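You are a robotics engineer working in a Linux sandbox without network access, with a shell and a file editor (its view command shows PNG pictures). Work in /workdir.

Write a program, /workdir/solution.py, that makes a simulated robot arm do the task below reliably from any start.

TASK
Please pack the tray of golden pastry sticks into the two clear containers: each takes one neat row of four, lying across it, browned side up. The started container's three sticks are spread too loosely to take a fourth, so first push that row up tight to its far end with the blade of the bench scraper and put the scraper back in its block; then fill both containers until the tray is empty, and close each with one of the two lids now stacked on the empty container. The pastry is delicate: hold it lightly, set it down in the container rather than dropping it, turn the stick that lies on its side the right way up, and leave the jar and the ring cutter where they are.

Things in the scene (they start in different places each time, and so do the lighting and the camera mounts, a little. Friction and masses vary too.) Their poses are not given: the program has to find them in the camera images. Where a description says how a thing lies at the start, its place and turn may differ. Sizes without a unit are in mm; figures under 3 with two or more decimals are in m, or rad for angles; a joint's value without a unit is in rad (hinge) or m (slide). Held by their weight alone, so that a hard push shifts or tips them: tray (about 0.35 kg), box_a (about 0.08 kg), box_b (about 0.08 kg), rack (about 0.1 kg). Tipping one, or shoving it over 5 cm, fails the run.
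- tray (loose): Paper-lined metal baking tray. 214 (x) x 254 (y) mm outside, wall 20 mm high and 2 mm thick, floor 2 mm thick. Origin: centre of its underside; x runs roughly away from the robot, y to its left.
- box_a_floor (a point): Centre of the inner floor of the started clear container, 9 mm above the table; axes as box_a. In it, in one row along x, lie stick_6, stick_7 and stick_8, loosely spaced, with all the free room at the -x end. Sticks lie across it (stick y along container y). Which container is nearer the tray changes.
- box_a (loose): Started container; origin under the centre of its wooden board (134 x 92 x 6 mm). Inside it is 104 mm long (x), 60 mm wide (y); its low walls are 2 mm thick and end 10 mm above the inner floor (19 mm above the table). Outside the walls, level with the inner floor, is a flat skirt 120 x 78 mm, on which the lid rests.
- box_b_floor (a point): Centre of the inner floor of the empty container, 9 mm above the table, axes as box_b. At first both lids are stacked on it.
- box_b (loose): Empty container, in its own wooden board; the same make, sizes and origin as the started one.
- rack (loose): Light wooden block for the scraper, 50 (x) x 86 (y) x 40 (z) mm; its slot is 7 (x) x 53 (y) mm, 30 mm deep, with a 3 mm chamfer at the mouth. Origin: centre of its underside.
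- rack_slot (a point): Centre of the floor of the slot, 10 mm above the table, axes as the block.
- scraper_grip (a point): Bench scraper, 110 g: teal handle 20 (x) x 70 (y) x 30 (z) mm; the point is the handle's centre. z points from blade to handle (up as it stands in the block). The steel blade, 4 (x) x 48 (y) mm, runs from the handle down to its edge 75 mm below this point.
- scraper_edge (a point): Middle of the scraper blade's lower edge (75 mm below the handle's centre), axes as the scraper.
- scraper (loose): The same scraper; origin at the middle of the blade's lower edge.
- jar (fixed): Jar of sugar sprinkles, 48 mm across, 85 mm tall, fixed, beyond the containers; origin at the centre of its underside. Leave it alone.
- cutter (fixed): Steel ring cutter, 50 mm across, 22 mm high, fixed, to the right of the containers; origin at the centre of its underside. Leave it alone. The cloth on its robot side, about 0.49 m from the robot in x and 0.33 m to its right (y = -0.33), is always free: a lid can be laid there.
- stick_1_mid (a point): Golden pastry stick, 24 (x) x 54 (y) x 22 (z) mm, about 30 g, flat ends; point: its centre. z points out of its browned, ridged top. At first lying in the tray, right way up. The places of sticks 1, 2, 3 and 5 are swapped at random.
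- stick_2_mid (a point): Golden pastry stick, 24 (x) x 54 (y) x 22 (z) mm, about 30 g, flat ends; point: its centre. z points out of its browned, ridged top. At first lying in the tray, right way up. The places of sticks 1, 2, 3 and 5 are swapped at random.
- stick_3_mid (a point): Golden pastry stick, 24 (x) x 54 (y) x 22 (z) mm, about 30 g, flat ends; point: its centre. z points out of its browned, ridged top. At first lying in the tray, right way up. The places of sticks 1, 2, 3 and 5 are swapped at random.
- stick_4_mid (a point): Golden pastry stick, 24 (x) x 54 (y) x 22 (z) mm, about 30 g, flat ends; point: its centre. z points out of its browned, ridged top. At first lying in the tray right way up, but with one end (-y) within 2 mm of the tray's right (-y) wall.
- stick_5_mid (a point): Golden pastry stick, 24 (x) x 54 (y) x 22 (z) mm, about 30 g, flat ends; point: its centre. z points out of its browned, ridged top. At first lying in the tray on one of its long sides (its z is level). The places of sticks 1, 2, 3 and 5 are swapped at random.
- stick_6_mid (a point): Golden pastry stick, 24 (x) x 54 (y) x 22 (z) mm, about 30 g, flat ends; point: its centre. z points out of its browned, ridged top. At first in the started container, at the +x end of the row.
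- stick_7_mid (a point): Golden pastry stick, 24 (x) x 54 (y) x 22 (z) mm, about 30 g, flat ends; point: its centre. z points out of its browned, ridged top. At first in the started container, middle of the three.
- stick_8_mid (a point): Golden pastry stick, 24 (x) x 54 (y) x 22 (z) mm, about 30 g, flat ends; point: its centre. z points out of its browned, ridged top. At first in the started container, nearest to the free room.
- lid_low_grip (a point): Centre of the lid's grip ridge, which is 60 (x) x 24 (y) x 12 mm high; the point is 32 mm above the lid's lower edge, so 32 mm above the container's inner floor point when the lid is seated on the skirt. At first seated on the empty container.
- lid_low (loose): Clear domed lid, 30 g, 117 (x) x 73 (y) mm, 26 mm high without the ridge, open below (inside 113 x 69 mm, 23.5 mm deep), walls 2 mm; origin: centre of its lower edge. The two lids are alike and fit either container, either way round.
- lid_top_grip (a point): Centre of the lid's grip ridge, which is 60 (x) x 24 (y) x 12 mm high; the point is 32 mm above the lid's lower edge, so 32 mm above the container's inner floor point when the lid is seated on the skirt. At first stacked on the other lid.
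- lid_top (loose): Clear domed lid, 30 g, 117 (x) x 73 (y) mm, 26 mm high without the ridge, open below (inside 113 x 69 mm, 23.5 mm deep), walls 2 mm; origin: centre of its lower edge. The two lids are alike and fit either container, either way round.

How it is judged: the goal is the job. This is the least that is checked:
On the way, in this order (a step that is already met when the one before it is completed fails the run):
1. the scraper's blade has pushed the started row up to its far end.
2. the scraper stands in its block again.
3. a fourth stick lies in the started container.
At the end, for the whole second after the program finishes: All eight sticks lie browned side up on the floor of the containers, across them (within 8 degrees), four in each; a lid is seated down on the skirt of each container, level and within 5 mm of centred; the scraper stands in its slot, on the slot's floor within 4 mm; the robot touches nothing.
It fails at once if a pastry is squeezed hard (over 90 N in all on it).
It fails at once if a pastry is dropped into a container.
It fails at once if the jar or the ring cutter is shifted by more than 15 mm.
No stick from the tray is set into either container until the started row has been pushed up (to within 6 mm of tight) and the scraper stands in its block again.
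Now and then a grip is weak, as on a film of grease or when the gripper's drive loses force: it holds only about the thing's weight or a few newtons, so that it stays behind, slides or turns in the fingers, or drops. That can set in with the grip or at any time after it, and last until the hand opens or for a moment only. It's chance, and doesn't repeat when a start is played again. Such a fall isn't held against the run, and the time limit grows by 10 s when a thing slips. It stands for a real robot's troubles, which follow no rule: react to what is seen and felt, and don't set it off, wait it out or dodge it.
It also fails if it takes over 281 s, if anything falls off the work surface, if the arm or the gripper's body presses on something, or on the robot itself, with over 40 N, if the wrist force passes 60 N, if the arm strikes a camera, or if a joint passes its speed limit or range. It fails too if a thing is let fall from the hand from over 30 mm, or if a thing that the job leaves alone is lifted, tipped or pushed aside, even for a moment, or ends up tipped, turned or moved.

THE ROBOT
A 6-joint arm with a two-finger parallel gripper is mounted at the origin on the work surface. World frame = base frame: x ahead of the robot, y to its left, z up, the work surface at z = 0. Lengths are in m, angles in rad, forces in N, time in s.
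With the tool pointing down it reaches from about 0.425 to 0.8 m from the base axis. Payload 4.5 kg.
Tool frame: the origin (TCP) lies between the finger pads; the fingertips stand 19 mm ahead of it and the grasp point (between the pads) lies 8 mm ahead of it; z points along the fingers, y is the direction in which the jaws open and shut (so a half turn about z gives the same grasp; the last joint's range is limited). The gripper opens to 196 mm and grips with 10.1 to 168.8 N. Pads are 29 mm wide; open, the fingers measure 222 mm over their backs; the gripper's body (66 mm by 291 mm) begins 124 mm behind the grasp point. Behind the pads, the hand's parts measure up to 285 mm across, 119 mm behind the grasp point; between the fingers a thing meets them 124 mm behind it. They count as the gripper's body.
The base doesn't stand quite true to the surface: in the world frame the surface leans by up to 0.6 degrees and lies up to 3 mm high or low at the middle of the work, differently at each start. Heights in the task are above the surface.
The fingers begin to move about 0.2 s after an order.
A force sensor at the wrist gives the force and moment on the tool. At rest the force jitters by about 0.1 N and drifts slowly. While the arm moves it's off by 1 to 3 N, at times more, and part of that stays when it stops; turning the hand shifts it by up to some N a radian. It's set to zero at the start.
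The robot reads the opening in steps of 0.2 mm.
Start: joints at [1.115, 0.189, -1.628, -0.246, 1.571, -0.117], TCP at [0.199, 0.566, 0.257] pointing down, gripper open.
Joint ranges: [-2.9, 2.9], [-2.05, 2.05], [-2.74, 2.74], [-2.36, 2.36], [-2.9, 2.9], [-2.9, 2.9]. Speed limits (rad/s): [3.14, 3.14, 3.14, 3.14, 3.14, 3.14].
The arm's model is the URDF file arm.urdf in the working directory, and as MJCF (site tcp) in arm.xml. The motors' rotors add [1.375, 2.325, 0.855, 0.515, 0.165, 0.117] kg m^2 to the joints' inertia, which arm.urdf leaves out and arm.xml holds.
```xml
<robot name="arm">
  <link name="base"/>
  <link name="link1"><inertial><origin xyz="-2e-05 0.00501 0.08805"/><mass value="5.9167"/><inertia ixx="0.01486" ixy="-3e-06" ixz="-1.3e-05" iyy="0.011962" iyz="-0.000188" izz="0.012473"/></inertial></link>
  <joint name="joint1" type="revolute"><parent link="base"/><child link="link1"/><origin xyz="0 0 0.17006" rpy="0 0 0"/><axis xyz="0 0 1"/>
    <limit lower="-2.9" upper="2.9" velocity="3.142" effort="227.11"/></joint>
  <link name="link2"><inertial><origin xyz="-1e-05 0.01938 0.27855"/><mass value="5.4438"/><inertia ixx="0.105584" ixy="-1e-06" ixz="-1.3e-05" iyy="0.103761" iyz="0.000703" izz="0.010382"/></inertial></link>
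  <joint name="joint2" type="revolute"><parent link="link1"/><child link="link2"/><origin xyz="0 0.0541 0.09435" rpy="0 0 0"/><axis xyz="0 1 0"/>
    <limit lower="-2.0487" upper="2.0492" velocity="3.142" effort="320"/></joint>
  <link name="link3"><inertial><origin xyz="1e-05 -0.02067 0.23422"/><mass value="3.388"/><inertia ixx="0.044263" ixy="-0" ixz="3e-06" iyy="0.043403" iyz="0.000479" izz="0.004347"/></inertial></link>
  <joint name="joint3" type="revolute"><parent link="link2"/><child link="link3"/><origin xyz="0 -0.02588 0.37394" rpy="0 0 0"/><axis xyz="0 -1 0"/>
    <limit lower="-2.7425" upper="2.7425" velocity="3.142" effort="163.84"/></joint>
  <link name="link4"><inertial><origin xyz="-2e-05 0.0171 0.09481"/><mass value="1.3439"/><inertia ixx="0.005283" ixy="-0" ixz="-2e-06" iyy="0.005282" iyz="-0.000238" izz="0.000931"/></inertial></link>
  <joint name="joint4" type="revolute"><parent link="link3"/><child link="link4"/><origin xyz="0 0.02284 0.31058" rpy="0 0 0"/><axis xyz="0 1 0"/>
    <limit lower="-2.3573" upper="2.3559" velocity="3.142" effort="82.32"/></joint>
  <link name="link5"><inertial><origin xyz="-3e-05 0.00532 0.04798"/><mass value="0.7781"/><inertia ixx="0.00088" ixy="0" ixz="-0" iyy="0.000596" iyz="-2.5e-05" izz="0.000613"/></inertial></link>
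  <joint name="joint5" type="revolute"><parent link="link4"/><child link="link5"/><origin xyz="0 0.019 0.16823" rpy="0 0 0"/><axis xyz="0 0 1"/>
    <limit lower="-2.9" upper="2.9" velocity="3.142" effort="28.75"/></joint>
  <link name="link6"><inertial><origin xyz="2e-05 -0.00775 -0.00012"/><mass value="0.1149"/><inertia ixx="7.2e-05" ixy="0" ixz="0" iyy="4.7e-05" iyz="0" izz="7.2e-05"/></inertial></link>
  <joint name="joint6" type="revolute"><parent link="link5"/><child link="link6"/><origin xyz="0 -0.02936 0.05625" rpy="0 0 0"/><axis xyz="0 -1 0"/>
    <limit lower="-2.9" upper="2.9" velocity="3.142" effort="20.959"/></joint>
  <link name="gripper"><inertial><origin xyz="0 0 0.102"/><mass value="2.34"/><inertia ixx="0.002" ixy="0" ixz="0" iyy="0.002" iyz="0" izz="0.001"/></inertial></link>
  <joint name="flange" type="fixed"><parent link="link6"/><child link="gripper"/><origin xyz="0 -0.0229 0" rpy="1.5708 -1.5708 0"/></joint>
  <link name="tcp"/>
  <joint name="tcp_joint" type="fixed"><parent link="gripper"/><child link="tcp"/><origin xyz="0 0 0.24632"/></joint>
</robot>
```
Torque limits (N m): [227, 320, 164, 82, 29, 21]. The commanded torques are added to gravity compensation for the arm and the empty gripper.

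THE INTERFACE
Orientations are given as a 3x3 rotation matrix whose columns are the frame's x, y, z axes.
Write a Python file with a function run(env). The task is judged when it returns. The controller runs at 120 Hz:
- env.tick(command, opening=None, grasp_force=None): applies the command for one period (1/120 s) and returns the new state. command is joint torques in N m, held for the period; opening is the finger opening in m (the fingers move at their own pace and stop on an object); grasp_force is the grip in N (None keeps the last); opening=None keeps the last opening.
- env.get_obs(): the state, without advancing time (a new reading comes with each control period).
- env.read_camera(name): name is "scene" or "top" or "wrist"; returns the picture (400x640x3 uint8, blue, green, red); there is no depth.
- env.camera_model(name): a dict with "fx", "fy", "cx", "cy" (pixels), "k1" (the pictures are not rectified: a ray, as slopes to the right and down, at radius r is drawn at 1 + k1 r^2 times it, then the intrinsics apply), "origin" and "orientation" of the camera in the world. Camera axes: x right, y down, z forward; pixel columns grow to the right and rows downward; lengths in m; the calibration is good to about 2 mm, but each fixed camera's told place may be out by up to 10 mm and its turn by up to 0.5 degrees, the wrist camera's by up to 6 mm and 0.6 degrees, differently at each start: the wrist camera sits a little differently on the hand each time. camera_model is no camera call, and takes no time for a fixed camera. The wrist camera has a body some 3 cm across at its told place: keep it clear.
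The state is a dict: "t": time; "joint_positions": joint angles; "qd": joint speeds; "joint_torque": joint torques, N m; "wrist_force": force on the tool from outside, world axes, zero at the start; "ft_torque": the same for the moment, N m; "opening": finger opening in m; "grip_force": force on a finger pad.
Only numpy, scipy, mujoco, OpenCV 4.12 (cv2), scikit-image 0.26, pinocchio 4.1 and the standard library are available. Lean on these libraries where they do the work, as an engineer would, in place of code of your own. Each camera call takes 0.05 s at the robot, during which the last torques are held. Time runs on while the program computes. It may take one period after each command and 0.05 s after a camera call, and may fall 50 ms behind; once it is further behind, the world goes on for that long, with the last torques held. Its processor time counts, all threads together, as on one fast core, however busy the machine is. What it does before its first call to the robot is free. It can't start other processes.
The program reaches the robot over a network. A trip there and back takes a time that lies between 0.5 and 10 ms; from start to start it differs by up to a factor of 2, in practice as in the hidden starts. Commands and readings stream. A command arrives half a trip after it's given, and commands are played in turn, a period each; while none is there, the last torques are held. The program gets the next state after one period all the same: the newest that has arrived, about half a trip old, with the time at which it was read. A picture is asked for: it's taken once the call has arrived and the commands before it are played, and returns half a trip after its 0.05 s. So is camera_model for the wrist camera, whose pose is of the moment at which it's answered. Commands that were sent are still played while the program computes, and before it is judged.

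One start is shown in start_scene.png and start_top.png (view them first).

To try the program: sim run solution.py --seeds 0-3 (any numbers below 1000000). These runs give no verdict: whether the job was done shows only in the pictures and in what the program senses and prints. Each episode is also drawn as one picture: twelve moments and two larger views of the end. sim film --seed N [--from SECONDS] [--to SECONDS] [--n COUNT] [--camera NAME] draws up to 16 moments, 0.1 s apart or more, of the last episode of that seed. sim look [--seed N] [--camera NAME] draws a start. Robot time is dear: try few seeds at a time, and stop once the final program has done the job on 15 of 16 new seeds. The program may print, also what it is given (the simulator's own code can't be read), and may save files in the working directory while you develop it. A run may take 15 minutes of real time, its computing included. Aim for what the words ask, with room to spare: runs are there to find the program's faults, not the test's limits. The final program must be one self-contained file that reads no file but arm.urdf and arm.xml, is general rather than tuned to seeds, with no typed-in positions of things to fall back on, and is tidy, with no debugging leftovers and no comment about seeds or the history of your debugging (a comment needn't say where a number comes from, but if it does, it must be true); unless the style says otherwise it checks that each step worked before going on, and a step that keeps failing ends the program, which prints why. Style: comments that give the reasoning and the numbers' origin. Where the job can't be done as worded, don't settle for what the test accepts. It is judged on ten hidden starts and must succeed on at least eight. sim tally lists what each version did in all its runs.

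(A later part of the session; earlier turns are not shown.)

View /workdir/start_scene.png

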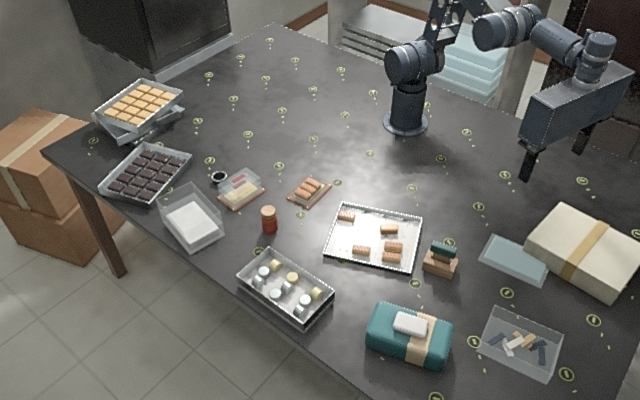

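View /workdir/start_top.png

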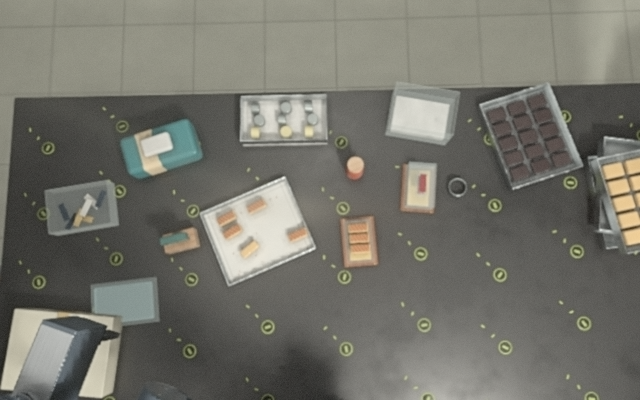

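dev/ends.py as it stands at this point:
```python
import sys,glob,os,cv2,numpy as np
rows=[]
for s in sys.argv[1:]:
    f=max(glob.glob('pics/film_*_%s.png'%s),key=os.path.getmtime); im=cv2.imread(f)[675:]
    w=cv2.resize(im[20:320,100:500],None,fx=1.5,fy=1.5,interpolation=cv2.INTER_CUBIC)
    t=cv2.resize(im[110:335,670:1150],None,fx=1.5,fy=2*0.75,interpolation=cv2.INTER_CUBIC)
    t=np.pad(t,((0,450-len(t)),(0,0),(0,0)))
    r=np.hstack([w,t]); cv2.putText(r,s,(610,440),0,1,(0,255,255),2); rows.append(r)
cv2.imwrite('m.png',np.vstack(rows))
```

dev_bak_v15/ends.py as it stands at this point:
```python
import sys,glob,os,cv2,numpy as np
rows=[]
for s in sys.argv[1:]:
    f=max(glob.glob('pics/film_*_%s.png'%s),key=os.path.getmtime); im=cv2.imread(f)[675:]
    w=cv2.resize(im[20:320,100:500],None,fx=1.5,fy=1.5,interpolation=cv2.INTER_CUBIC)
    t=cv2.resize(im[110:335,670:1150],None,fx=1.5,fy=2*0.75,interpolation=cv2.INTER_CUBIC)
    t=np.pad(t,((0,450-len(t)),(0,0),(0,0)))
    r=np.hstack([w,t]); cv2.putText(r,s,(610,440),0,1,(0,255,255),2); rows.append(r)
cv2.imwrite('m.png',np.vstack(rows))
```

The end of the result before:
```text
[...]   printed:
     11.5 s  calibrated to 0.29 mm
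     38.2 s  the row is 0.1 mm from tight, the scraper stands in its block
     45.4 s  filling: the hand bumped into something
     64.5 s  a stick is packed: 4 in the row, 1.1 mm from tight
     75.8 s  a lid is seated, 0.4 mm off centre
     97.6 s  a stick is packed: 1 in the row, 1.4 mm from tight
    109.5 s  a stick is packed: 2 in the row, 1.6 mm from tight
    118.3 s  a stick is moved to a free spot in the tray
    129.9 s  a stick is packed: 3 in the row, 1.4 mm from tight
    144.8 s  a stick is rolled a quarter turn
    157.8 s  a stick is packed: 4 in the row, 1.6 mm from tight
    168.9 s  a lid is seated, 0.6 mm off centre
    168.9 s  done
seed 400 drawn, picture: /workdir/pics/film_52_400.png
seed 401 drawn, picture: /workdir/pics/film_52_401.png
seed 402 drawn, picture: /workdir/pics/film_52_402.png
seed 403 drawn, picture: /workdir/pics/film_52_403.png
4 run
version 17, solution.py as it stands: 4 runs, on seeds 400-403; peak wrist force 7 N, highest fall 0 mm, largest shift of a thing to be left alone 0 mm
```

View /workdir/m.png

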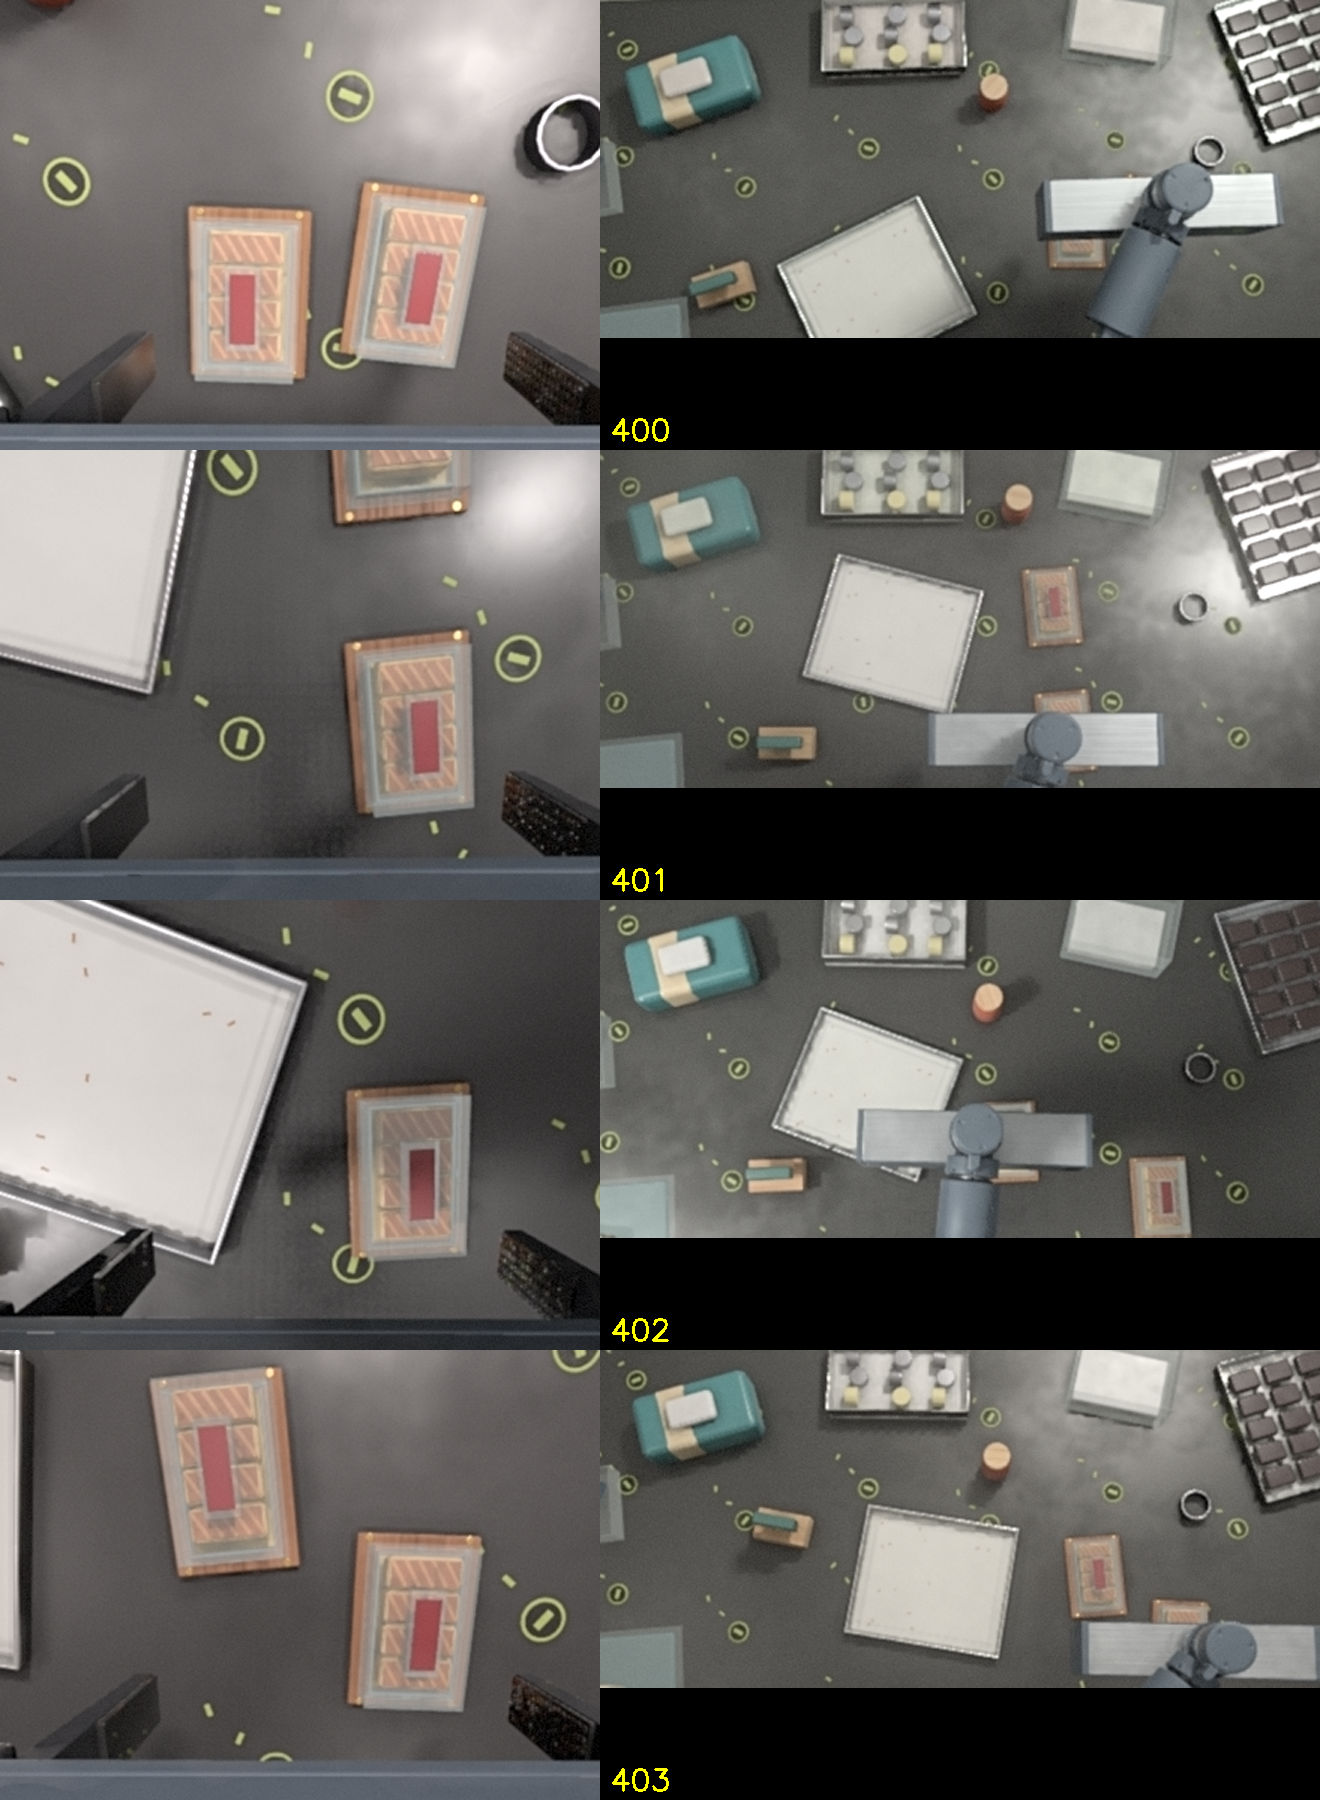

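```bash
cd /workdir && sim run solution.py --seeds 404-407; sim tally | grep stands; python3 dev/ends.py 404 405 406 407
```

View /workdir/m.png

```text
seed 404: ran (162.12 s, 3.32 s of it while the program computed)
  peaks (forces smoothed over 0.04 s; joint_speed as a share of its limit): {'wrist_N': 6.7, 'joint_speed': 0.64}
  printed:
     11.6 s  calibrated to 0.18 mm
     38.8 s  the row is 0.0 mm from tight, the scraper stands in its block
     49.3 s  a stick is packed: 4 in the row, 1.0 mm from tight
     60.9 s  a lid is seated, 0.2 mm off centre
     82.6 s  a stick is packed: 1 in the row, 0.9 mm from tight
     94.8 s  a stick is packed: 2 in the row, 1.1 mm from tight
    103.6 s  a stick is moved to a free spot in the tray
    114.6 s  a stick is packed: 3 in the row, 1.2 mm from tight
    124.9 s  a stick is moved to a free spot in the tray
    137.5 s  a stick is rolled a quarter turn
    149.5 s  a stick is packed: 4 in the row, 1.1 mm from tight
    160.6 s  a lid is seated, 0.1 mm off centre
    160.6 s  done
seed 405: ran (155.87 s, 3.11 s of it while the program computed)
  peaks (forces smoothed over 0.04 s; joint_speed as a share of its limit): {'wrist_N': 6.48, 'joint_speed': 0.64}
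  printed:
     13.0 s  calibrated to 0.32 mm
     41.8 s  the row is -0.1 mm from tight, the scraper stands in its block
     52.8 s  a stick is packed: 4 in the row, 0.6 mm from tight
     64.2 s  a lid is seated, 0.2 mm off centre
     85.2 s  a stick is packed: 1 in the row, 0.7 mm from tight
     96.6 s  a stick is packed: 2 in the row, 0.6 mm from tight
    105.4 s  a stick is moved to a free spot in the tray
    116.5 s  a stick is packed: 3 in the row, 0.7 mm from tight
    130.2 s  a stick is rolled a quarter turn
    143.3 s  a stick is packed: 4 in the row, 0.5 mm from tight
    154.4 s  a lid is seated, 0.5 mm off centre
    154.4 s  done
seed 406: ran (158.73 s, 3.49 s of it while the program computed)
  peaks (forces smoothed over 0.04 s; joint_speed as a share of its limit): {'wrist_N': 6.71, 'joint_speed': 0.64}
  printed:
     11.6 s  calibrated to 0.33 mm
     38.5 s  the row is 0.2 mm from tight, the scraper stands in its block
     49.9 s  a stick is packed: 4 in the row, 1.0 mm from tight
     61.5 s  a lid is seated, 0.4 mm off centre
     81.8 s  a stick is packed: 1 in the row, 1.0 mm from tight
     92.2 s  a stick is packed: 2 in the row, 1.1 mm from tight
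    100.5 s  a stick is moved to a free spot in the tray
    110.9 s  a stick is packed: 3 in the row, 0.9 mm from tight
    120.4 s  a stick is moved to a free spot in the tray
    133.2 s  a stick is rolled a quarter turn
    145.7 s  a stick is packed: 4 in the row, 0.8 mm from tight
    157.2 s  a lid is seated, 0.2 mm off centre
    157.2 s  done
seed 407: ran (174.03 s, 3.39 s of it while the program computed)
  peaks (forces smoothed over 0.04 s; joint_speed as a share of its limit): {'wrist_N': 6.7, 'joint_speed': 0.65}
  printed:
     11.6 s  calibrated to 0.37 mm
     37.0 s  the row is 0.3 mm from tight, the scraper stands in its block
     47.8 s  a stick is packed: 4 in the row, 1.2 mm from tight
     59.5 s  a lid is seated, 0.2 mm off centre
     80.6 s  a stick is packed: 1 in the row, 1.0 mm from tight
     89.1 s  filling: it met something 3.0 mm too high
    108.2 s  a stick is packed: 2 in the row, 1.2 mm from tight
    116.3 s  a stick is moved to a free spot in the tray
    126.9 s  a stick is packed: 3 in the row, 1.3 mm from tight
    136.0 s  a stick is moved to a free spot in the tray
    148.8 s  a stick is rolled a quarter turn
    160.7 s  a stick is packed: 4 in the row, 1.3 mm from tight
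    172.5 s  a lid is seated, 0.2 mm off centre
    172.5 s  done
seed 404 drawn, picture: /workdir/pics/film_56_404.png
seed 405 drawn, picture: /workdir/pics/film_56_405.png
seed 406 drawn, picture: /workdir/pics/film_56_406.png
seed 407 drawn, picture: /workdir/pics/film_56_407.png
4 run
version 17, solution.py as it stands: 8 runs, on seeds 400-407; peak wrist force 7 N, highest fall 0 mm, largest shift of a thing to be left alone 0 mm
```

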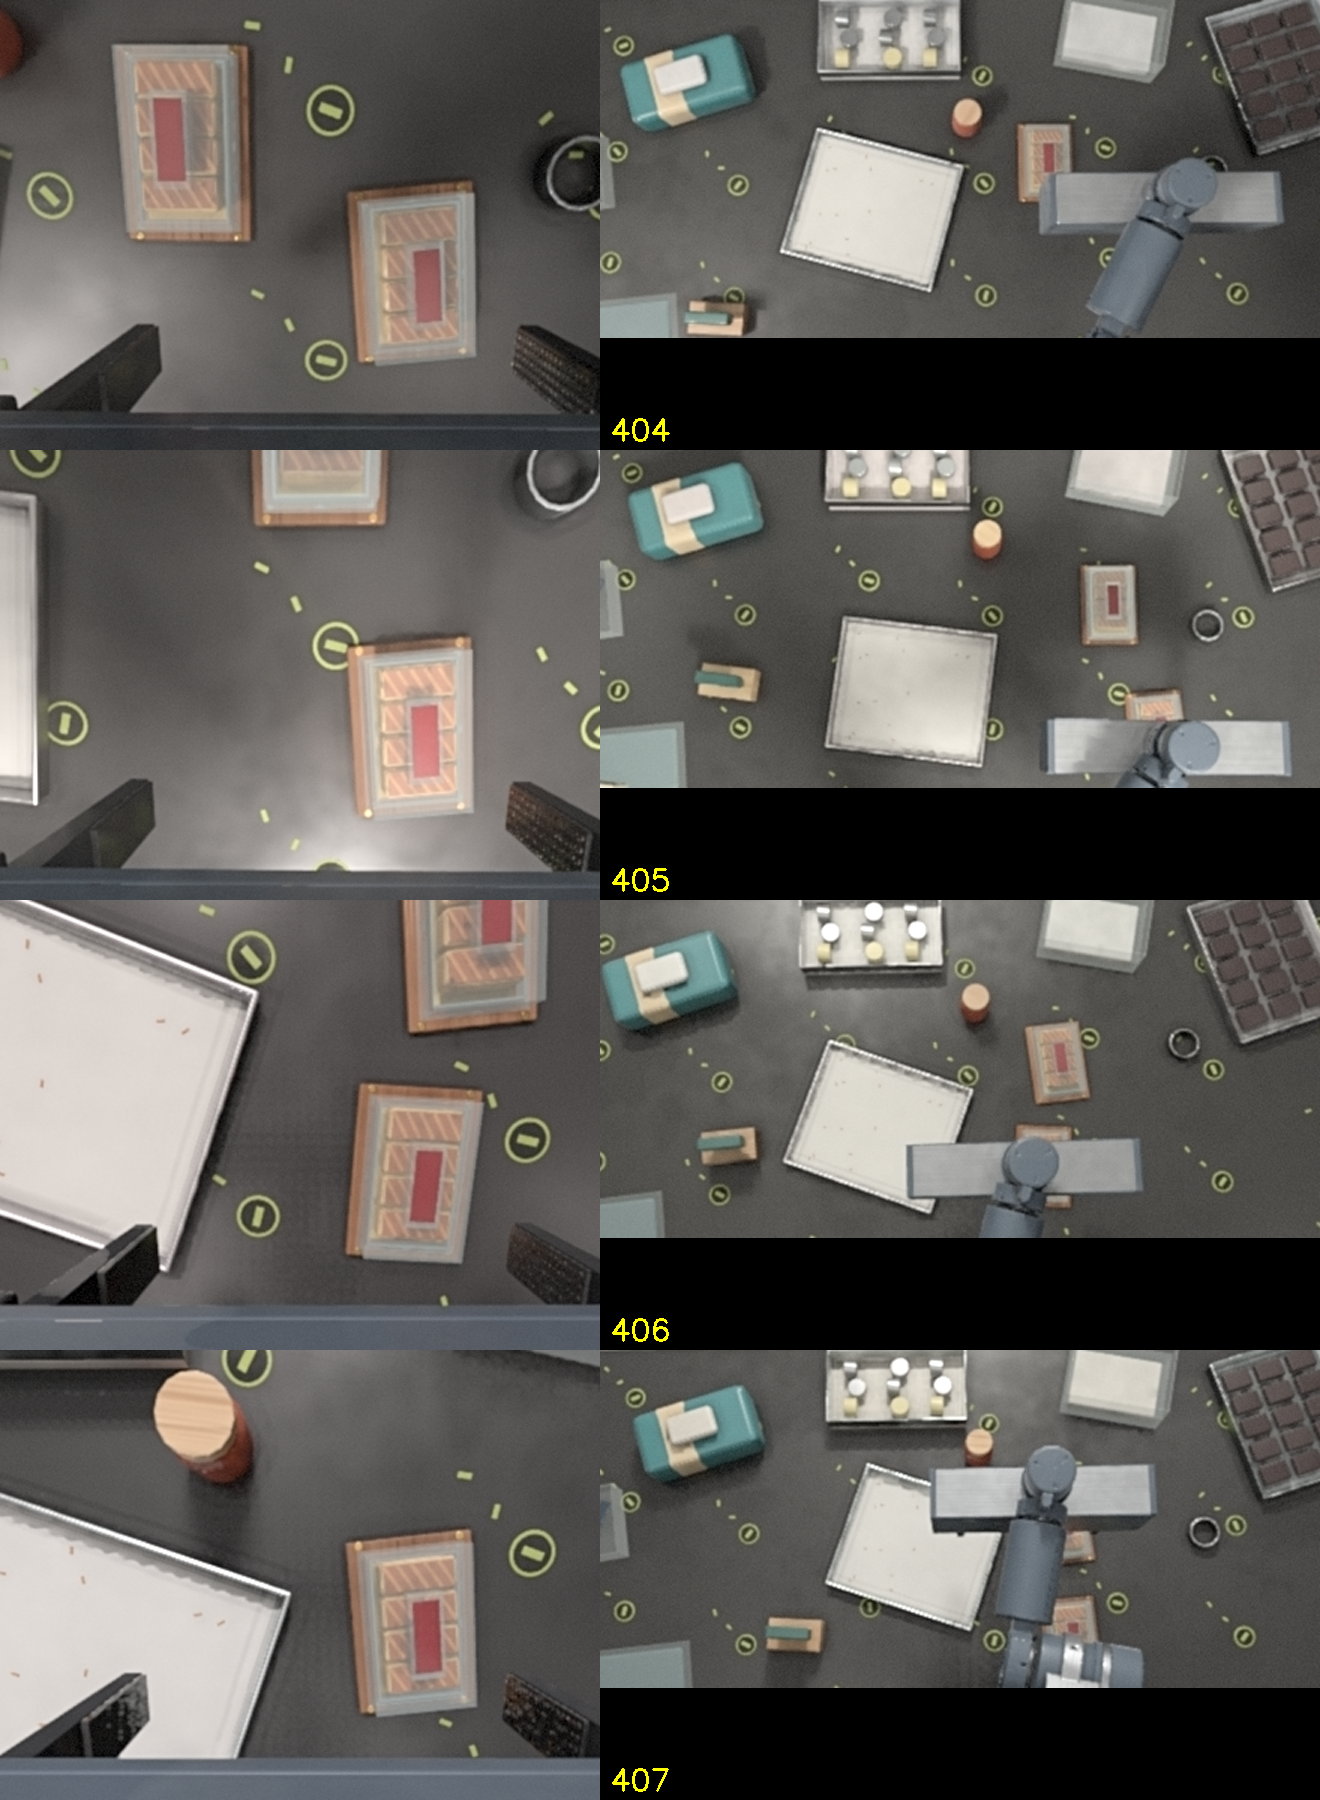

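```bash
cd /workdir && sim run solution.py --seeds 408-411; sim tally | grep stands; python3 dev/ends.py 408 409 410 411
```

View /workdir/m.png

```text
seed 408: ran (147.94 s, 2.85 s of it while the program computed)
  peaks (forces smoothed over 0.04 s; joint_speed as a share of its limit): {'wrist_N': 6.52, 'joint_speed': 0.64}
  printed:
     11.4 s  calibrated to 0.30 mm
     36.1 s  the row is 0.2 mm from tight, the scraper stands in its block
     46.2 s  a stick is packed: 4 in the row, 1.1 mm from tight
     57.9 s  a lid is seated, 0.2 mm off centre
     78.7 s  a stick is packed: 1 in the row, 1.4 mm from tight
     89.7 s  a stick is packed: 2 in the row, 1.1 mm from tight
     98.3 s  a stick is moved to a free spot in the tray
    109.2 s  a stick is packed: 3 in the row, 1.2 mm from tight
    122.6 s  a stick is rolled a quarter turn
    135.2 s  a stick is packed: 4 in the row, 1.1 mm from tight
    146.4 s  a lid is seated, 0.6 mm off centre
    146.4 s  done
seed 409: ran (161.48 s, 3.14 s of it while the program computed)
  peaks (forces smoothed over 0.04 s; joint_speed as a share of its limit): {'wrist_N': 6.5, 'joint_speed': 0.64}
  printed:
     11.4 s  calibrated to 0.24 mm
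     40.7 s  the row is -0.1 mm from tight, the scraper stands in its block
     52.0 s  a stick is packed: 4 in the row, 1.1 mm from tight
     63.5 s  a lid is seated, 0.5 mm off centre
     84.9 s  a stick is packed: 1 in the row, 0.8 mm from tight
     95.4 s  a stick is packed: 2 in the row, 1.1 mm from tight
    103.7 s  a stick is moved to a free spot in the tray
    114.5 s  a stick is packed: 3 in the row, 1.0 mm from tight
    123.7 s  a stick is moved to a free spot in the tray
    136.2 s  a stick is rolled a quarter turn
    148.0 s  a stick is packed: 4 in the row, 1.0 mm from tight
    160.0 s  a lid is seated, 0.0 mm off centre
    160.0 s  done
seed 410: ran (165.52 s, 3.03 s of it while the program computed)
  peaks (forces smoothed over 0.04 s; joint_speed as a share of its limit): {'wrist_N': 6.7, 'joint_speed': 0.64}
  printed:
     11.5 s  calibrated to 0.17 mm
     39.4 s  the row is 0.0 mm from tight, the scraper stands in its block
     50.4 s  a stick is packed: 4 in the row, 1.2 mm from tight
     61.6 s  a lid is seated, 0.1 mm off centre
     83.8 s  a stick is packed: 1 in the row, 0.6 mm from tight
     95.5 s  a stick is packed: 2 in the row, 1.0 mm from tight
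    104.3 s  a stick is moved to a free spot in the tray
    116.0 s  a stick is packed: 3 in the row, 0.8 mm from tight
    126.2 s  a stick is moved to a free spot in the tray
    139.9 s  a stick is rolled a quarter turn
    152.6 s  a stick is packed: 4 in the row, 0.9 mm from tight
    164.0 s  a lid is seated, 0.3 mm off centre
    164.0 s  done
seed 411: ran (164.52 s, 3.02 s of it while the program computed)
  peaks (forces smoothed over 0.04 s; joint_speed as a share of its limit): {'wrist_N': 6.71, 'joint_speed': 0.64}
  printed:
     11.6 s  calibrated to 0.24 mm
     40.3 s  the row is 0.1 mm from tight, the scraper stands in its block
     52.2 s  a stick is packed: 4 in the row, 0.8 mm from tight
     63.5 s  a lid is seated, 0.8 mm off centre
     85.4 s  a stick is packed: 1 in the row, 0.7 mm from tight
     96.5 s  a stick is packed: 2 in the row, 1.3 mm from tight
    105.1 s  a stick is moved to a free spot in the tray
    116.3 s  a stick is packed: 3 in the row, 1.0 mm from tight
    126.3 s  a stick is moved to a free spot in the tray
    139.0 s  a stick is rolled a quarter turn
    151.5 s  a stick is packed: 4 in the row, 1.0 mm from tight
    163.0 s  a lid is seated, 0.6 mm off centre
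    163.0 s  done
seed 408 drawn, picture: /workdir/pics/film_60_408.png
seed 409 drawn, picture: /workdir/pics/film_60_409.png
seed 410 drawn, picture: /workdir/pics/film_60_410.png
seed 411 drawn, picture: /workdir/pics/film_60_411.png
4 run
version 17, solution.py as it stands: 12 runs, on seeds 400-411; peak wrist force 7 N, highest fall 0 mm, largest shift of a thing to be left alone 0 mm
```

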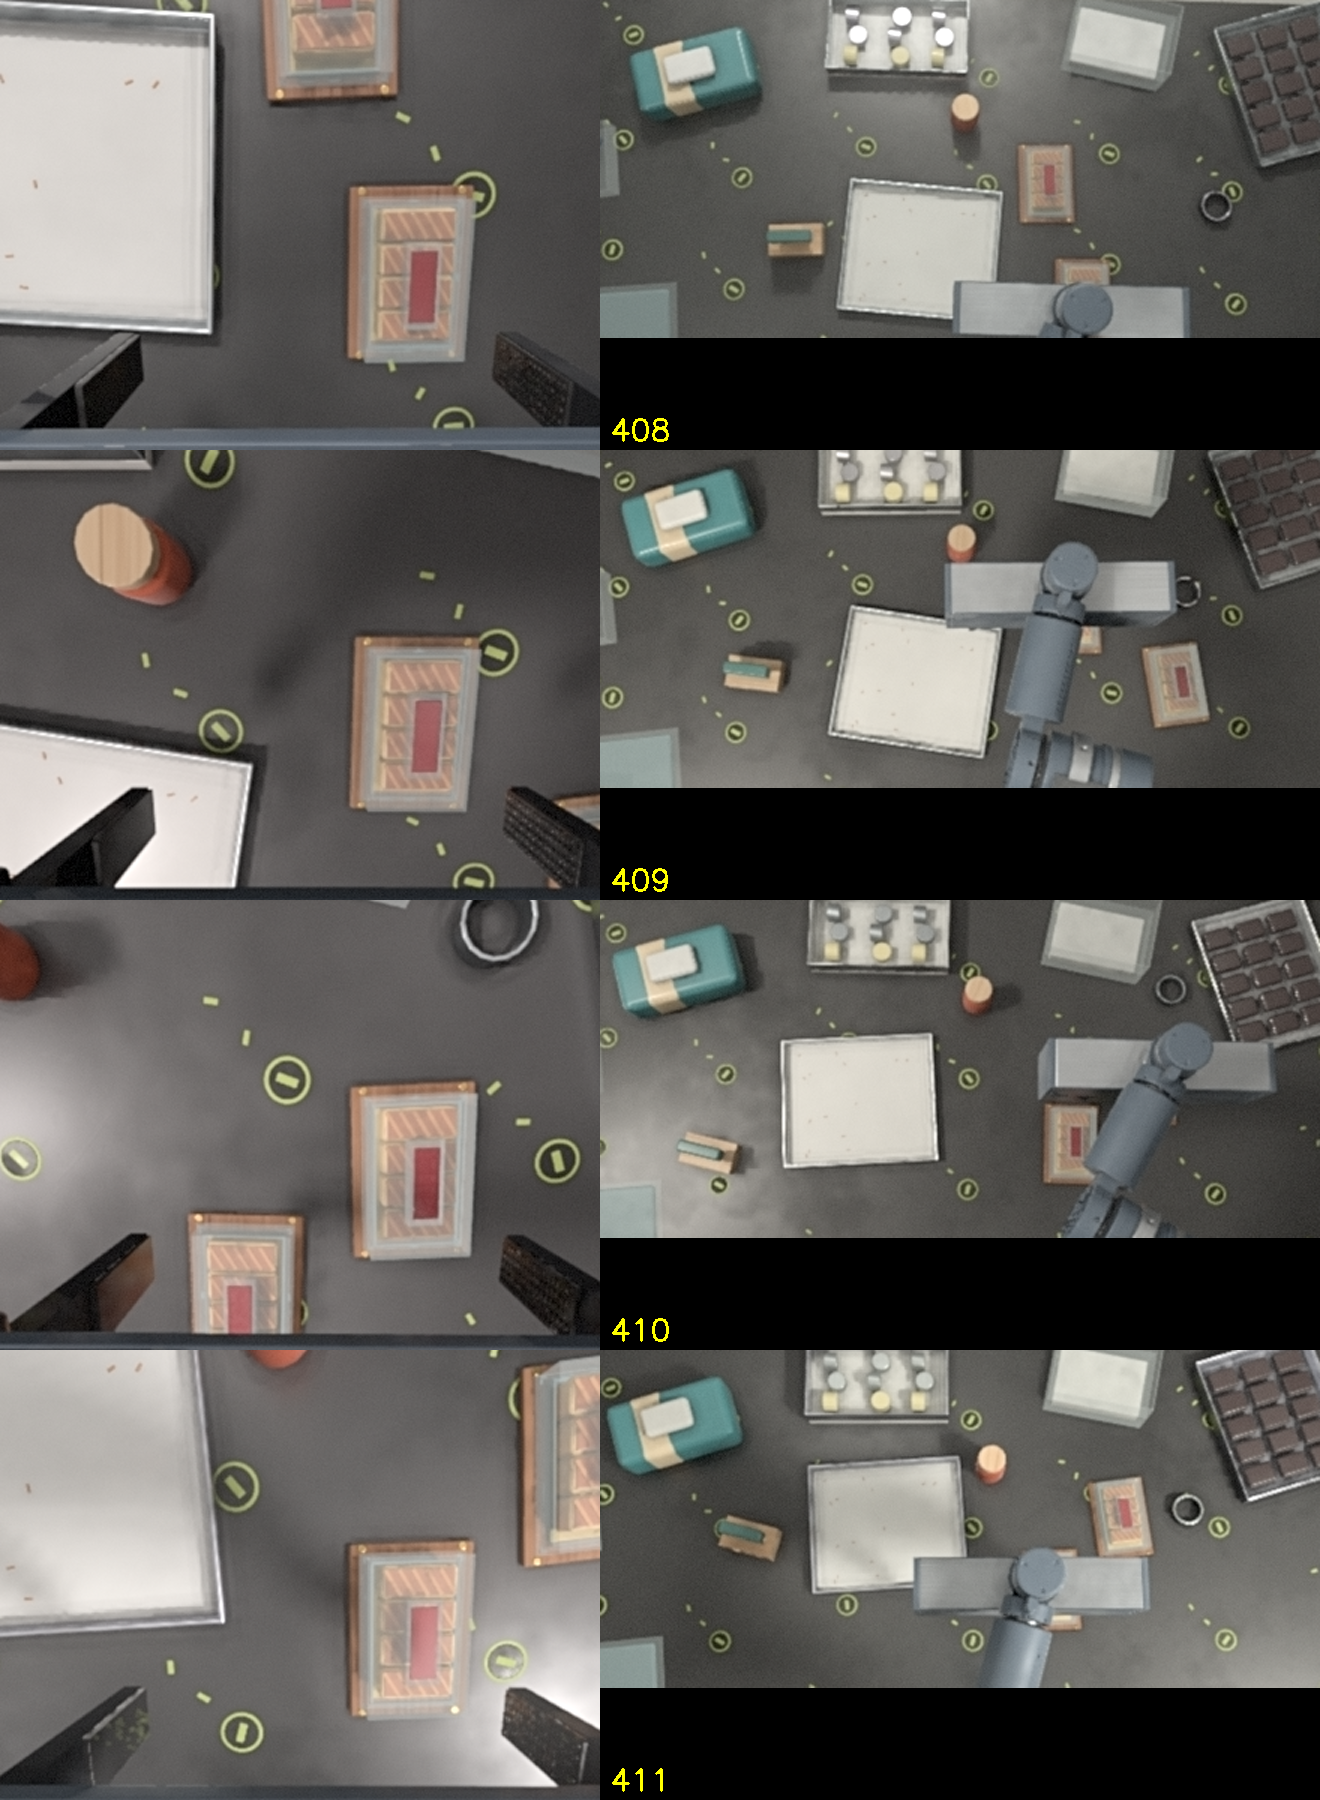

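```bash
cd /workdir && cat dev_bak_v15/a_base.py dev_bak_v15/b_vision.py dev_bak_v15/c_task.py > /tmp/v15.py; md5sum /tmp/v15.py; diff /tmp/v15.py solution.py
```

```text
eb6a1a1a112f511d92a2b8752223fe6a  /tmp/v15.py
6a7
> import functools
58a60,63
> class Unseen(Retry):
>     """A thing was not found in a picture."""
> 
> 
424c429,430
<             return warm * ramp(self.hue, 0.06, 0.16) * ramp(-self.hue, -0.42, -0.33)
---
>             # A gentle ramp keeps the thin pale lines between the sticks of a row.
>             return warm * ramp(self.hue, 0.06, 0.22) * ramp(-self.hue, -0.42, -0.33)
668c674
<     """The first pose that a search found; raises Retry if there is none."""
---
>     """The first pose that a search found; raises Unseen if there is none."""
670c676
<         raise Retry("the %s is not to be seen" % name)
---
>         raise Unseen("the %s is not to be seen" % name)
675c681
<     """The pose fitted in one view; raises Retry if too little of the outline agrees."""
---
>     """The pose fitted in one view; raises Unseen if too little of the outline agrees."""
678c684
<         raise Retry("the %s's outline does not fit (%.0f %%)" % (name, 100 * quality))
---
>         raise Unseen("the %s's outline does not fit (%.0f %%)" % (name, 100 * quality))
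722c728,729
< def find_sticks(view, centre, extent, floor, yaws=turns(90, 7.5), kinds=("crust", "dough")):
---
> def find_sticks(view, centre, extent, floor, yaws=turns(90, 7.5), kinds=("crust", "dough"),
>                 least=0.4):
728c735,736
<         for pose, _ in search(view, kind, size, (*centre, floor + model.size[2]), extent, yaws):
---
>         for pose, _ in search(view, kind, size, (*centre, floor + model.size[2]), extent, yaws,
>                               least=least):
851a860,879
> DETOUR = 80 * MM  # turns the line of sight by about 14 degrees, out of a highlight
> 
> 
> def despite_glare(measurement):
>     """Glare can spoil a picture, but not from either side as well: try up to three places."""
>     @functools.wraps(measurement)
>     def repeated(packer, *args):
>         for side in (0, 1, -1):
>             packer.side = side
>             try:
>                 return measurement(packer, *args)
>             except Unseen as trouble:
>                 last = trouble
>             finally:
>                 packer.side = 0
>         raise last
> 
>     return repeated
> 
> 
868c896,897
<         self.setbacks = 0  # since the last step that went through
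---
>         self.wary = False  # after a mishap things may have moved or lie aslant: look more closely
>         self.side = 0  # to which side pictures are taken, to avoid glare: 0, 1 or -1
881,885d909
<     def wary(self):
<         """After a mishap things may have moved or may lie aslant, and get a closer look."""
<         return self.setbacks > 0
< 
<     @property
895c919
<         self.setbacks += 1
---
>         self.wary = True
911c935
<                 self.setbacks = 0
---
>                 self.wary = False
930,932c954,955
<         xy = np.asarray(place[:2]) - apply(hand((0, 0, 0), yaw), self.mount[:3, 3])[:2]
<         if self.setbacks > 1:  # glare can spoil a picture, but not from another place as well
<             xy += 30 * MM * np.array([np.cos(2.4 * self.setbacks), np.sin(2.4 * self.setbacks)])
---
>         eye = self.mount[:3, 3] + (0, self.side * DETOUR, 0)
>         xy = np.asarray(place[:2]) - apply(hand((0, 0, 0), yaw), eye)[:2]
995c1018,1019
<     def survey_tray(self):
---
>     @despite_glare
>     def survey_tray(self, expected=0):
1003a1028,1029
>         if len(self.loose) < expected:
>             raise Unseen("a stick is missing from the tray")
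1008c1034,1035
<     def inspect(self, box):
---
>     @despite_glare
>     def measure_container(self, box, expected):
1019c1046,1047
<                              turns(15, 5, yaw_of(box.floor)), ["crust"])
---
>                              turns(15, 5, yaw_of(box.floor)), ["crust"],
>                              least=0.2)  # between two neighbours a stick stands out half as much
1025a1054,1062
>         if len(box.row) < expected:
>             raise Unseen("a stick is missing from the row")
> 
>     def inspect(self, box, expected=0):
>         """Measure a container; a stick only counts as gone if it is missing from all sides."""
>         try:
>             self.measure_container(box, max(expected, len(box.row)))
>         except Unseen:
>             self.measure_container(box, 0)
1136c1173,1174
<     def creep(self, patch, name):
---
>     @despite_glare
>     def creep(self, goal, patch, name):
1137a1176,1177
>         # A highlight on the thing itself goes along with the hand unless that also turns, by 1 rad.
>         self.cross(self.tool_for(goal @ frame((0, self.side * DETOUR, 0), self.side)))
1140c1180
<         seen = refine(view, "brown", held, patch, name,
---
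>         seen = refine(view, "brown", held, patch, name, 0.65,
1143a1184,1190
>     def carry_over(self, goal, patch, name):
>         """Bring the held thing above a goal, allowing for its creep, which is returned."""
>         creep = self.creep(goal, patch, name)
>         self.load.offset = self.load.offset @ shift(x=creep)
>         self.cross(self.tool_for(goal))
>         return creep
> 
1166a1214
>         """Measure the block, only ever from above: from aside the handle hides one of its edges."""
1170c1218
<         top = refine(view, "warm", best(found, "block"), RACK_TOP, "block")
---
>         top = refine(view, "warm", best(found, "block"), RACK_TOP, "block", 0.55)
1336c1384
<         self.inspect(self.started)
---
>         self.inspect(self.started, 3)
1459a1508
>     @despite_glare
1517,1519c1566,1567
<         self.cross(self.tool_for(place(entry, 0)))
<         creep = self.creep(CRUST, "held stick")
<         if abs(creep) > 2.5 * MM:
---
>         creep = self.carry_over(place(entry, 0), CRUST, "held stick")
>         if abs(creep) > 2.5 * MM:  # the pads would no longer stay off its neighbour
1521d1568
<         self.load.offset = self.load.offset @ shift(x=creep)
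1527,1529c1574,1576
<         count = len(box.row)
<         self.inspect(box)
<         if len(box.row) != count + 1:
---
>         count = len(box.row) + 1
>         self.inspect(box, count)
>         if len(box.row) != count:
1557c1604,1607
<         self.survey_tray()
---
>         try:
>             self.survey_tray(8 - len(self.started.row) - len(self.empty.row))
>         except Unseen:
>             self.survey_tray()
1587a1638
>     @despite_glare
1602c1653
<         raise Retry("the lid is not to be seen")
---
>         raise Unseen("the lid is not to be seen")
1641,1642c1692
<         self.cross(self.tool_for(goal))
<         self.load.offset = self.load.offset @ shift(x=self.creep(LABEL, "held lid"))
---
>         self.carry_over(goal, LABEL, "held lid")
```

```bash
cd /workdir && sim run solution.py --seeds 412-415; sim tally; python3 dev/ends.py 412 413 414 415
```

View /workdir/m.png

```text
seed 412: ran (176.91 s, 3.28 s of it while the program computed)
  peaks (forces smoothed over 0.04 s; joint_speed as a share of its limit): {'wrist_N': 6.7, 'joint_speed': 0.64}
  printed:
     11.5 s  calibrated to 0.37 mm
     41.2 s  the row is -0.1 mm from tight, the scraper stands in its block
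     52.9 s  a stick is packed: 4 in the row, 0.6 mm from tight
     57.8 s  closing the started container: it slipped out of the fingers
     73.4 s  a lid is seated, 0.1 mm off centre
     95.7 s  a stick is packed: 1 in the row, 0.6 mm from tight
    106.8 s  a stick is packed: 2 in the row, 1.0 mm from tight
    114.9 s  a stick is moved to a free spot in the tray
    126.0 s  a stick is packed: 3 in the row, 0.8 mm from tight
    136.2 s  a stick is moved to a free spot in the tray
    149.2 s  a stick is rolled a quarter turn
    162.8 s  a stick is packed: 4 in the row, 0.6 mm from tight
    175.4 s  a lid is seated, 0.1 mm off centre
    175.4 s  done
seed 413: ran (162.22 s, 3.17 s of it while the program computed)
  peaks (forces smoothed over 0.04 s; joint_speed as a share of its limit): {'wrist_N': 6.7, 'joint_speed': 0.64}
  printed:
     11.5 s  calibrated to 0.37 mm
     40.5 s  the row is 0.2 mm from tight, the scraper stands in its block
     52.0 s  a stick is packed: 4 in the row, 1.1 mm from tight
     63.4 s  a lid is seated, 0.3 mm off centre
     84.5 s  a stick is packed: 1 in the row, 1.1 mm from tight
     95.6 s  a stick is packed: 2 in the row, 1.1 mm from tight
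    104.3 s  a stick is moved to a free spot in the tray
    114.9 s  a stick is packed: 3 in the row, 1.1 mm from tight
    124.1 s  a stick is moved to a free spot in the tray
    136.7 s  a stick is rolled a quarter turn
    148.1 s  a stick is packed: 4 in the row, 0.7 mm from tight
    160.7 s  a lid is seated, 0.6 mm off centre
    160.7 s  done
seed 414: ran (149.75 s, 2.92 s of it while the program computed)
  peaks (forces smoothed over 0.04 s; joint_speed as a share of its limit): {'wrist_N': 6.51, 'joint_speed': 0.64}
  printed:
     11.5 s  calibrated to 0.31 mm
     37.8 s  the row is 0.2 mm from tight, the scraper stands in its block
     48.1 s  a stick is packed: 4 in the row, 0.8 mm from tight
     59.7 s  a lid is seated, 0.2 mm off centre
     81.2 s  a stick is packed: 1 in the row, 1.3 mm from tight
     92.7 s  a stick is packed: 2 in the row, 1.2 mm from tight
    101.4 s  a stick is moved to a free spot in the tray
    112.3 s  a stick is packed: 3 in the row, 1.1 mm from tight
    125.3 s  a stick is rolled a quarter turn
    136.9 s  a stick is packed: 4 in the row, 0.7 mm from tight
    148.2 s  a lid is seated, 0.2 mm off centre
    148.2 s  done
seed 415: ran (178.56 s, 3.5 s of it while the program computed)
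  peaks (forces smoothed over 0.04 s; joint_speed as a share of its limit): {'wrist_N': 6.7, 'joint_speed': 0.64}
  printed:
     11.6 s  calibrated to 0.28 mm
     40.2 s  the row is -0.4 mm from tight, the scraper stands in its block
     51.8 s  a stick is packed: 4 in the row, 0.9 mm from tight
     63.3 s  a lid is seated, 0.3 mm off centre
     85.3 s  a stick is packed: 1 in the row, 1.3 mm from tight
     96.5 s  a stick is packed: 2 in the row, 1.0 mm from tight
    104.4 s  a stick is moved to a free spot in the tray
    114.6 s  a stick is packed: 3 in the row, 0.7 mm from tight
    124.5 s  a stick is moved to a free spot in the tray
    134.3 s  filling: the grip is weak
    151.8 s  a stick is rolled a quarter turn
    164.7 s  a stick is packed: 4 in the row, 0.8 mm from tight
    177.0 s  a lid is seated, 0.5 mm off centre
    177.0 s  done
seed 412 drawn, picture: /workdir/pics/film_64_412.png
seed 413 drawn, picture: /workdir/pics/film_64_413.png
seed 414 drawn, picture: /workdir/pics/film_64_414.png
seed 415 drawn, picture: /workdir/pics/film_64_415.png
4 run
versions 1-5: 7 runs
version 6, dev/wrap.py: 1 runs, on seeds 0; peak wrist force 10 N, highest fall 12 mm, largest shift of a thing to be left alone 132 mm
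version 7, dev/wrap.py: 2 runs, on seeds 0-1; peak wrist force 7 N, highest fall 0 mm, largest shift of a thing to be left alone 0 mm
version 8, dev/stage.py: 4 runs, on seeds 1-2; peak wrist force 28 N, highest fall 85 mm, largest shift of a thing to be left alone 0 mm
version 9, dev/stage2.py: 1 runs, on seeds 3; peak wrist force 11 N, highest fall 33 mm, largest shift of a thing to be left alone 0 mm
version 10, dev/wrap.py: 4 runs, on seeds 4-7; peak wrist force 7 N, highest fall 0 mm, largest shift of a thing to be left alone 0 mm
version 11, solution.py: 12 runs, on seeds 100-111; peak wrist force 7 N, highest fall 0 mm, largest shift of a thing to be left alone 0 mm
version 12, dev/wrap.py: 3 runs, on seeds 103,205,302; peak wrist force 7 N, highest fall 0 mm, largest shift of a thing to be left alone 0 mm
version 13, dev/short.py: 1 runs, on seeds 111; peak wrist force 6 N, highest fall 0 mm, largest shift of a thing to be left alone 0 mm
version 14, solution.py: 8 runs, on seeds 200-207; peak wrist force 7 N, highest fall 3 mm, largest shift of a thing to be left alone 0 mm
version 15, solution.py: 4 runs, on seeds 300-303; peak wrist force 7 N, highest fall 3 mm, largest shift of a thing to be left alone 0 mm
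version 16, dev/detour.py: 1 runs, on seeds 301; peak wrist force 7 N, highest fall 0 mm, largest shift of a thing to be left alone 0 mm
version 17, solution.py as it stands: 16 runs, on seeds 400-415; peak wrist force 7 N, highest fall 0 mm, largest shift of a thing to be left alone 0 mm
```

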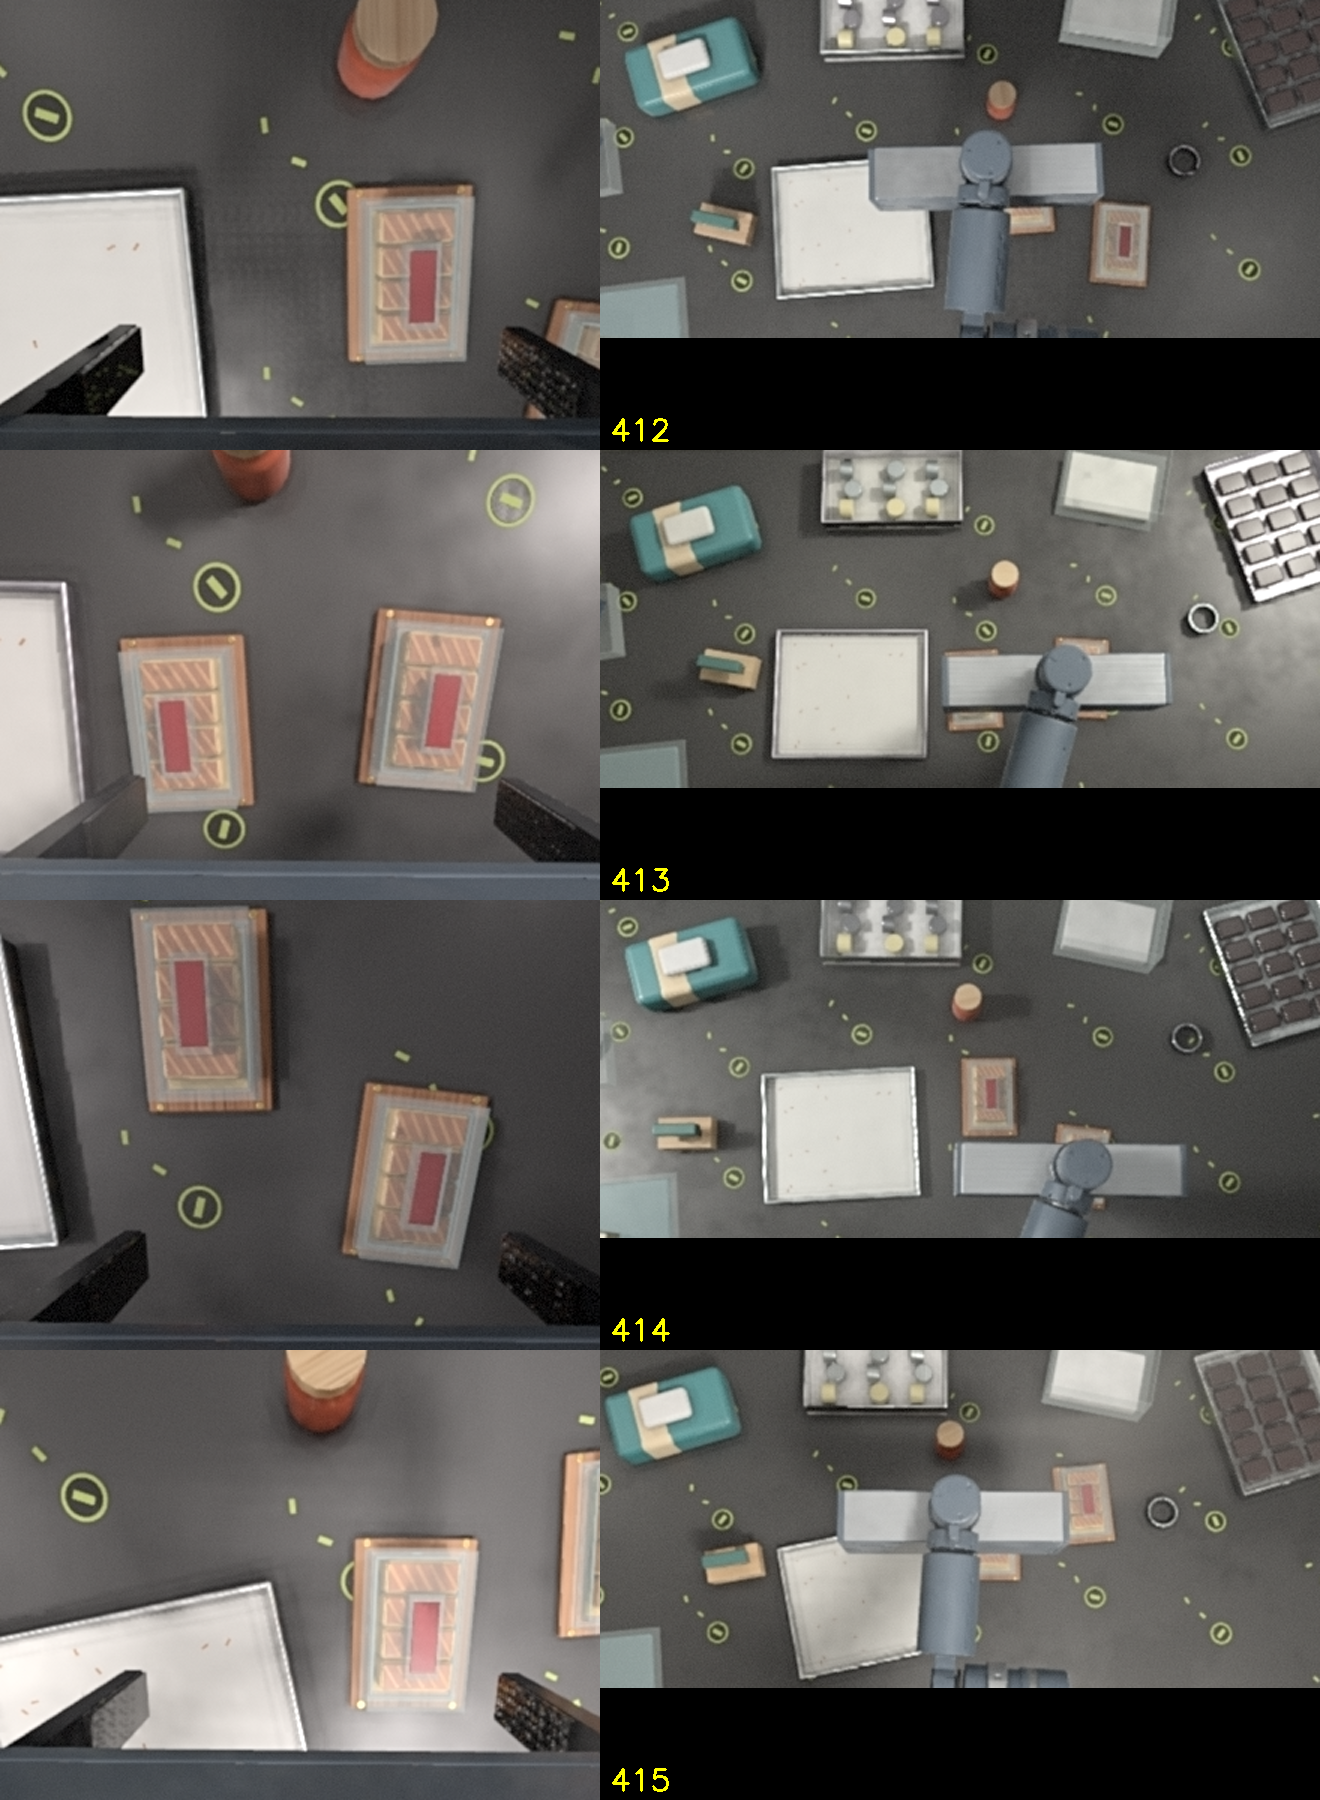

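```bash
cd /workdir && rm -rf dev_bak_v15; md5sum solution.py; grep -n -i -E "seed|debug|todo|pickle|open\(|imwrite|previous|used to|no longer|earlier" solution.py; grep -n -E "^(import|from) |\.urdf|\.xml" solution.py; wc -l solution.py
```

```text
aa900fc4fc7da697c72e2c24dfaeccb1  solution.py
1567:        if abs(creep) > 2.5 * MM:  # the pads would no longer stay off its neighbour
7:import functools
8:import itertools
9:from dataclasses import dataclass
11:import cv2
12:import numpy as np
13:import pinocchio as pin
14:from scipy.optimize import least_squares
192:        self.model = pin.buildModelFromUrdf("arm.urdf")
1723 solution.py
```

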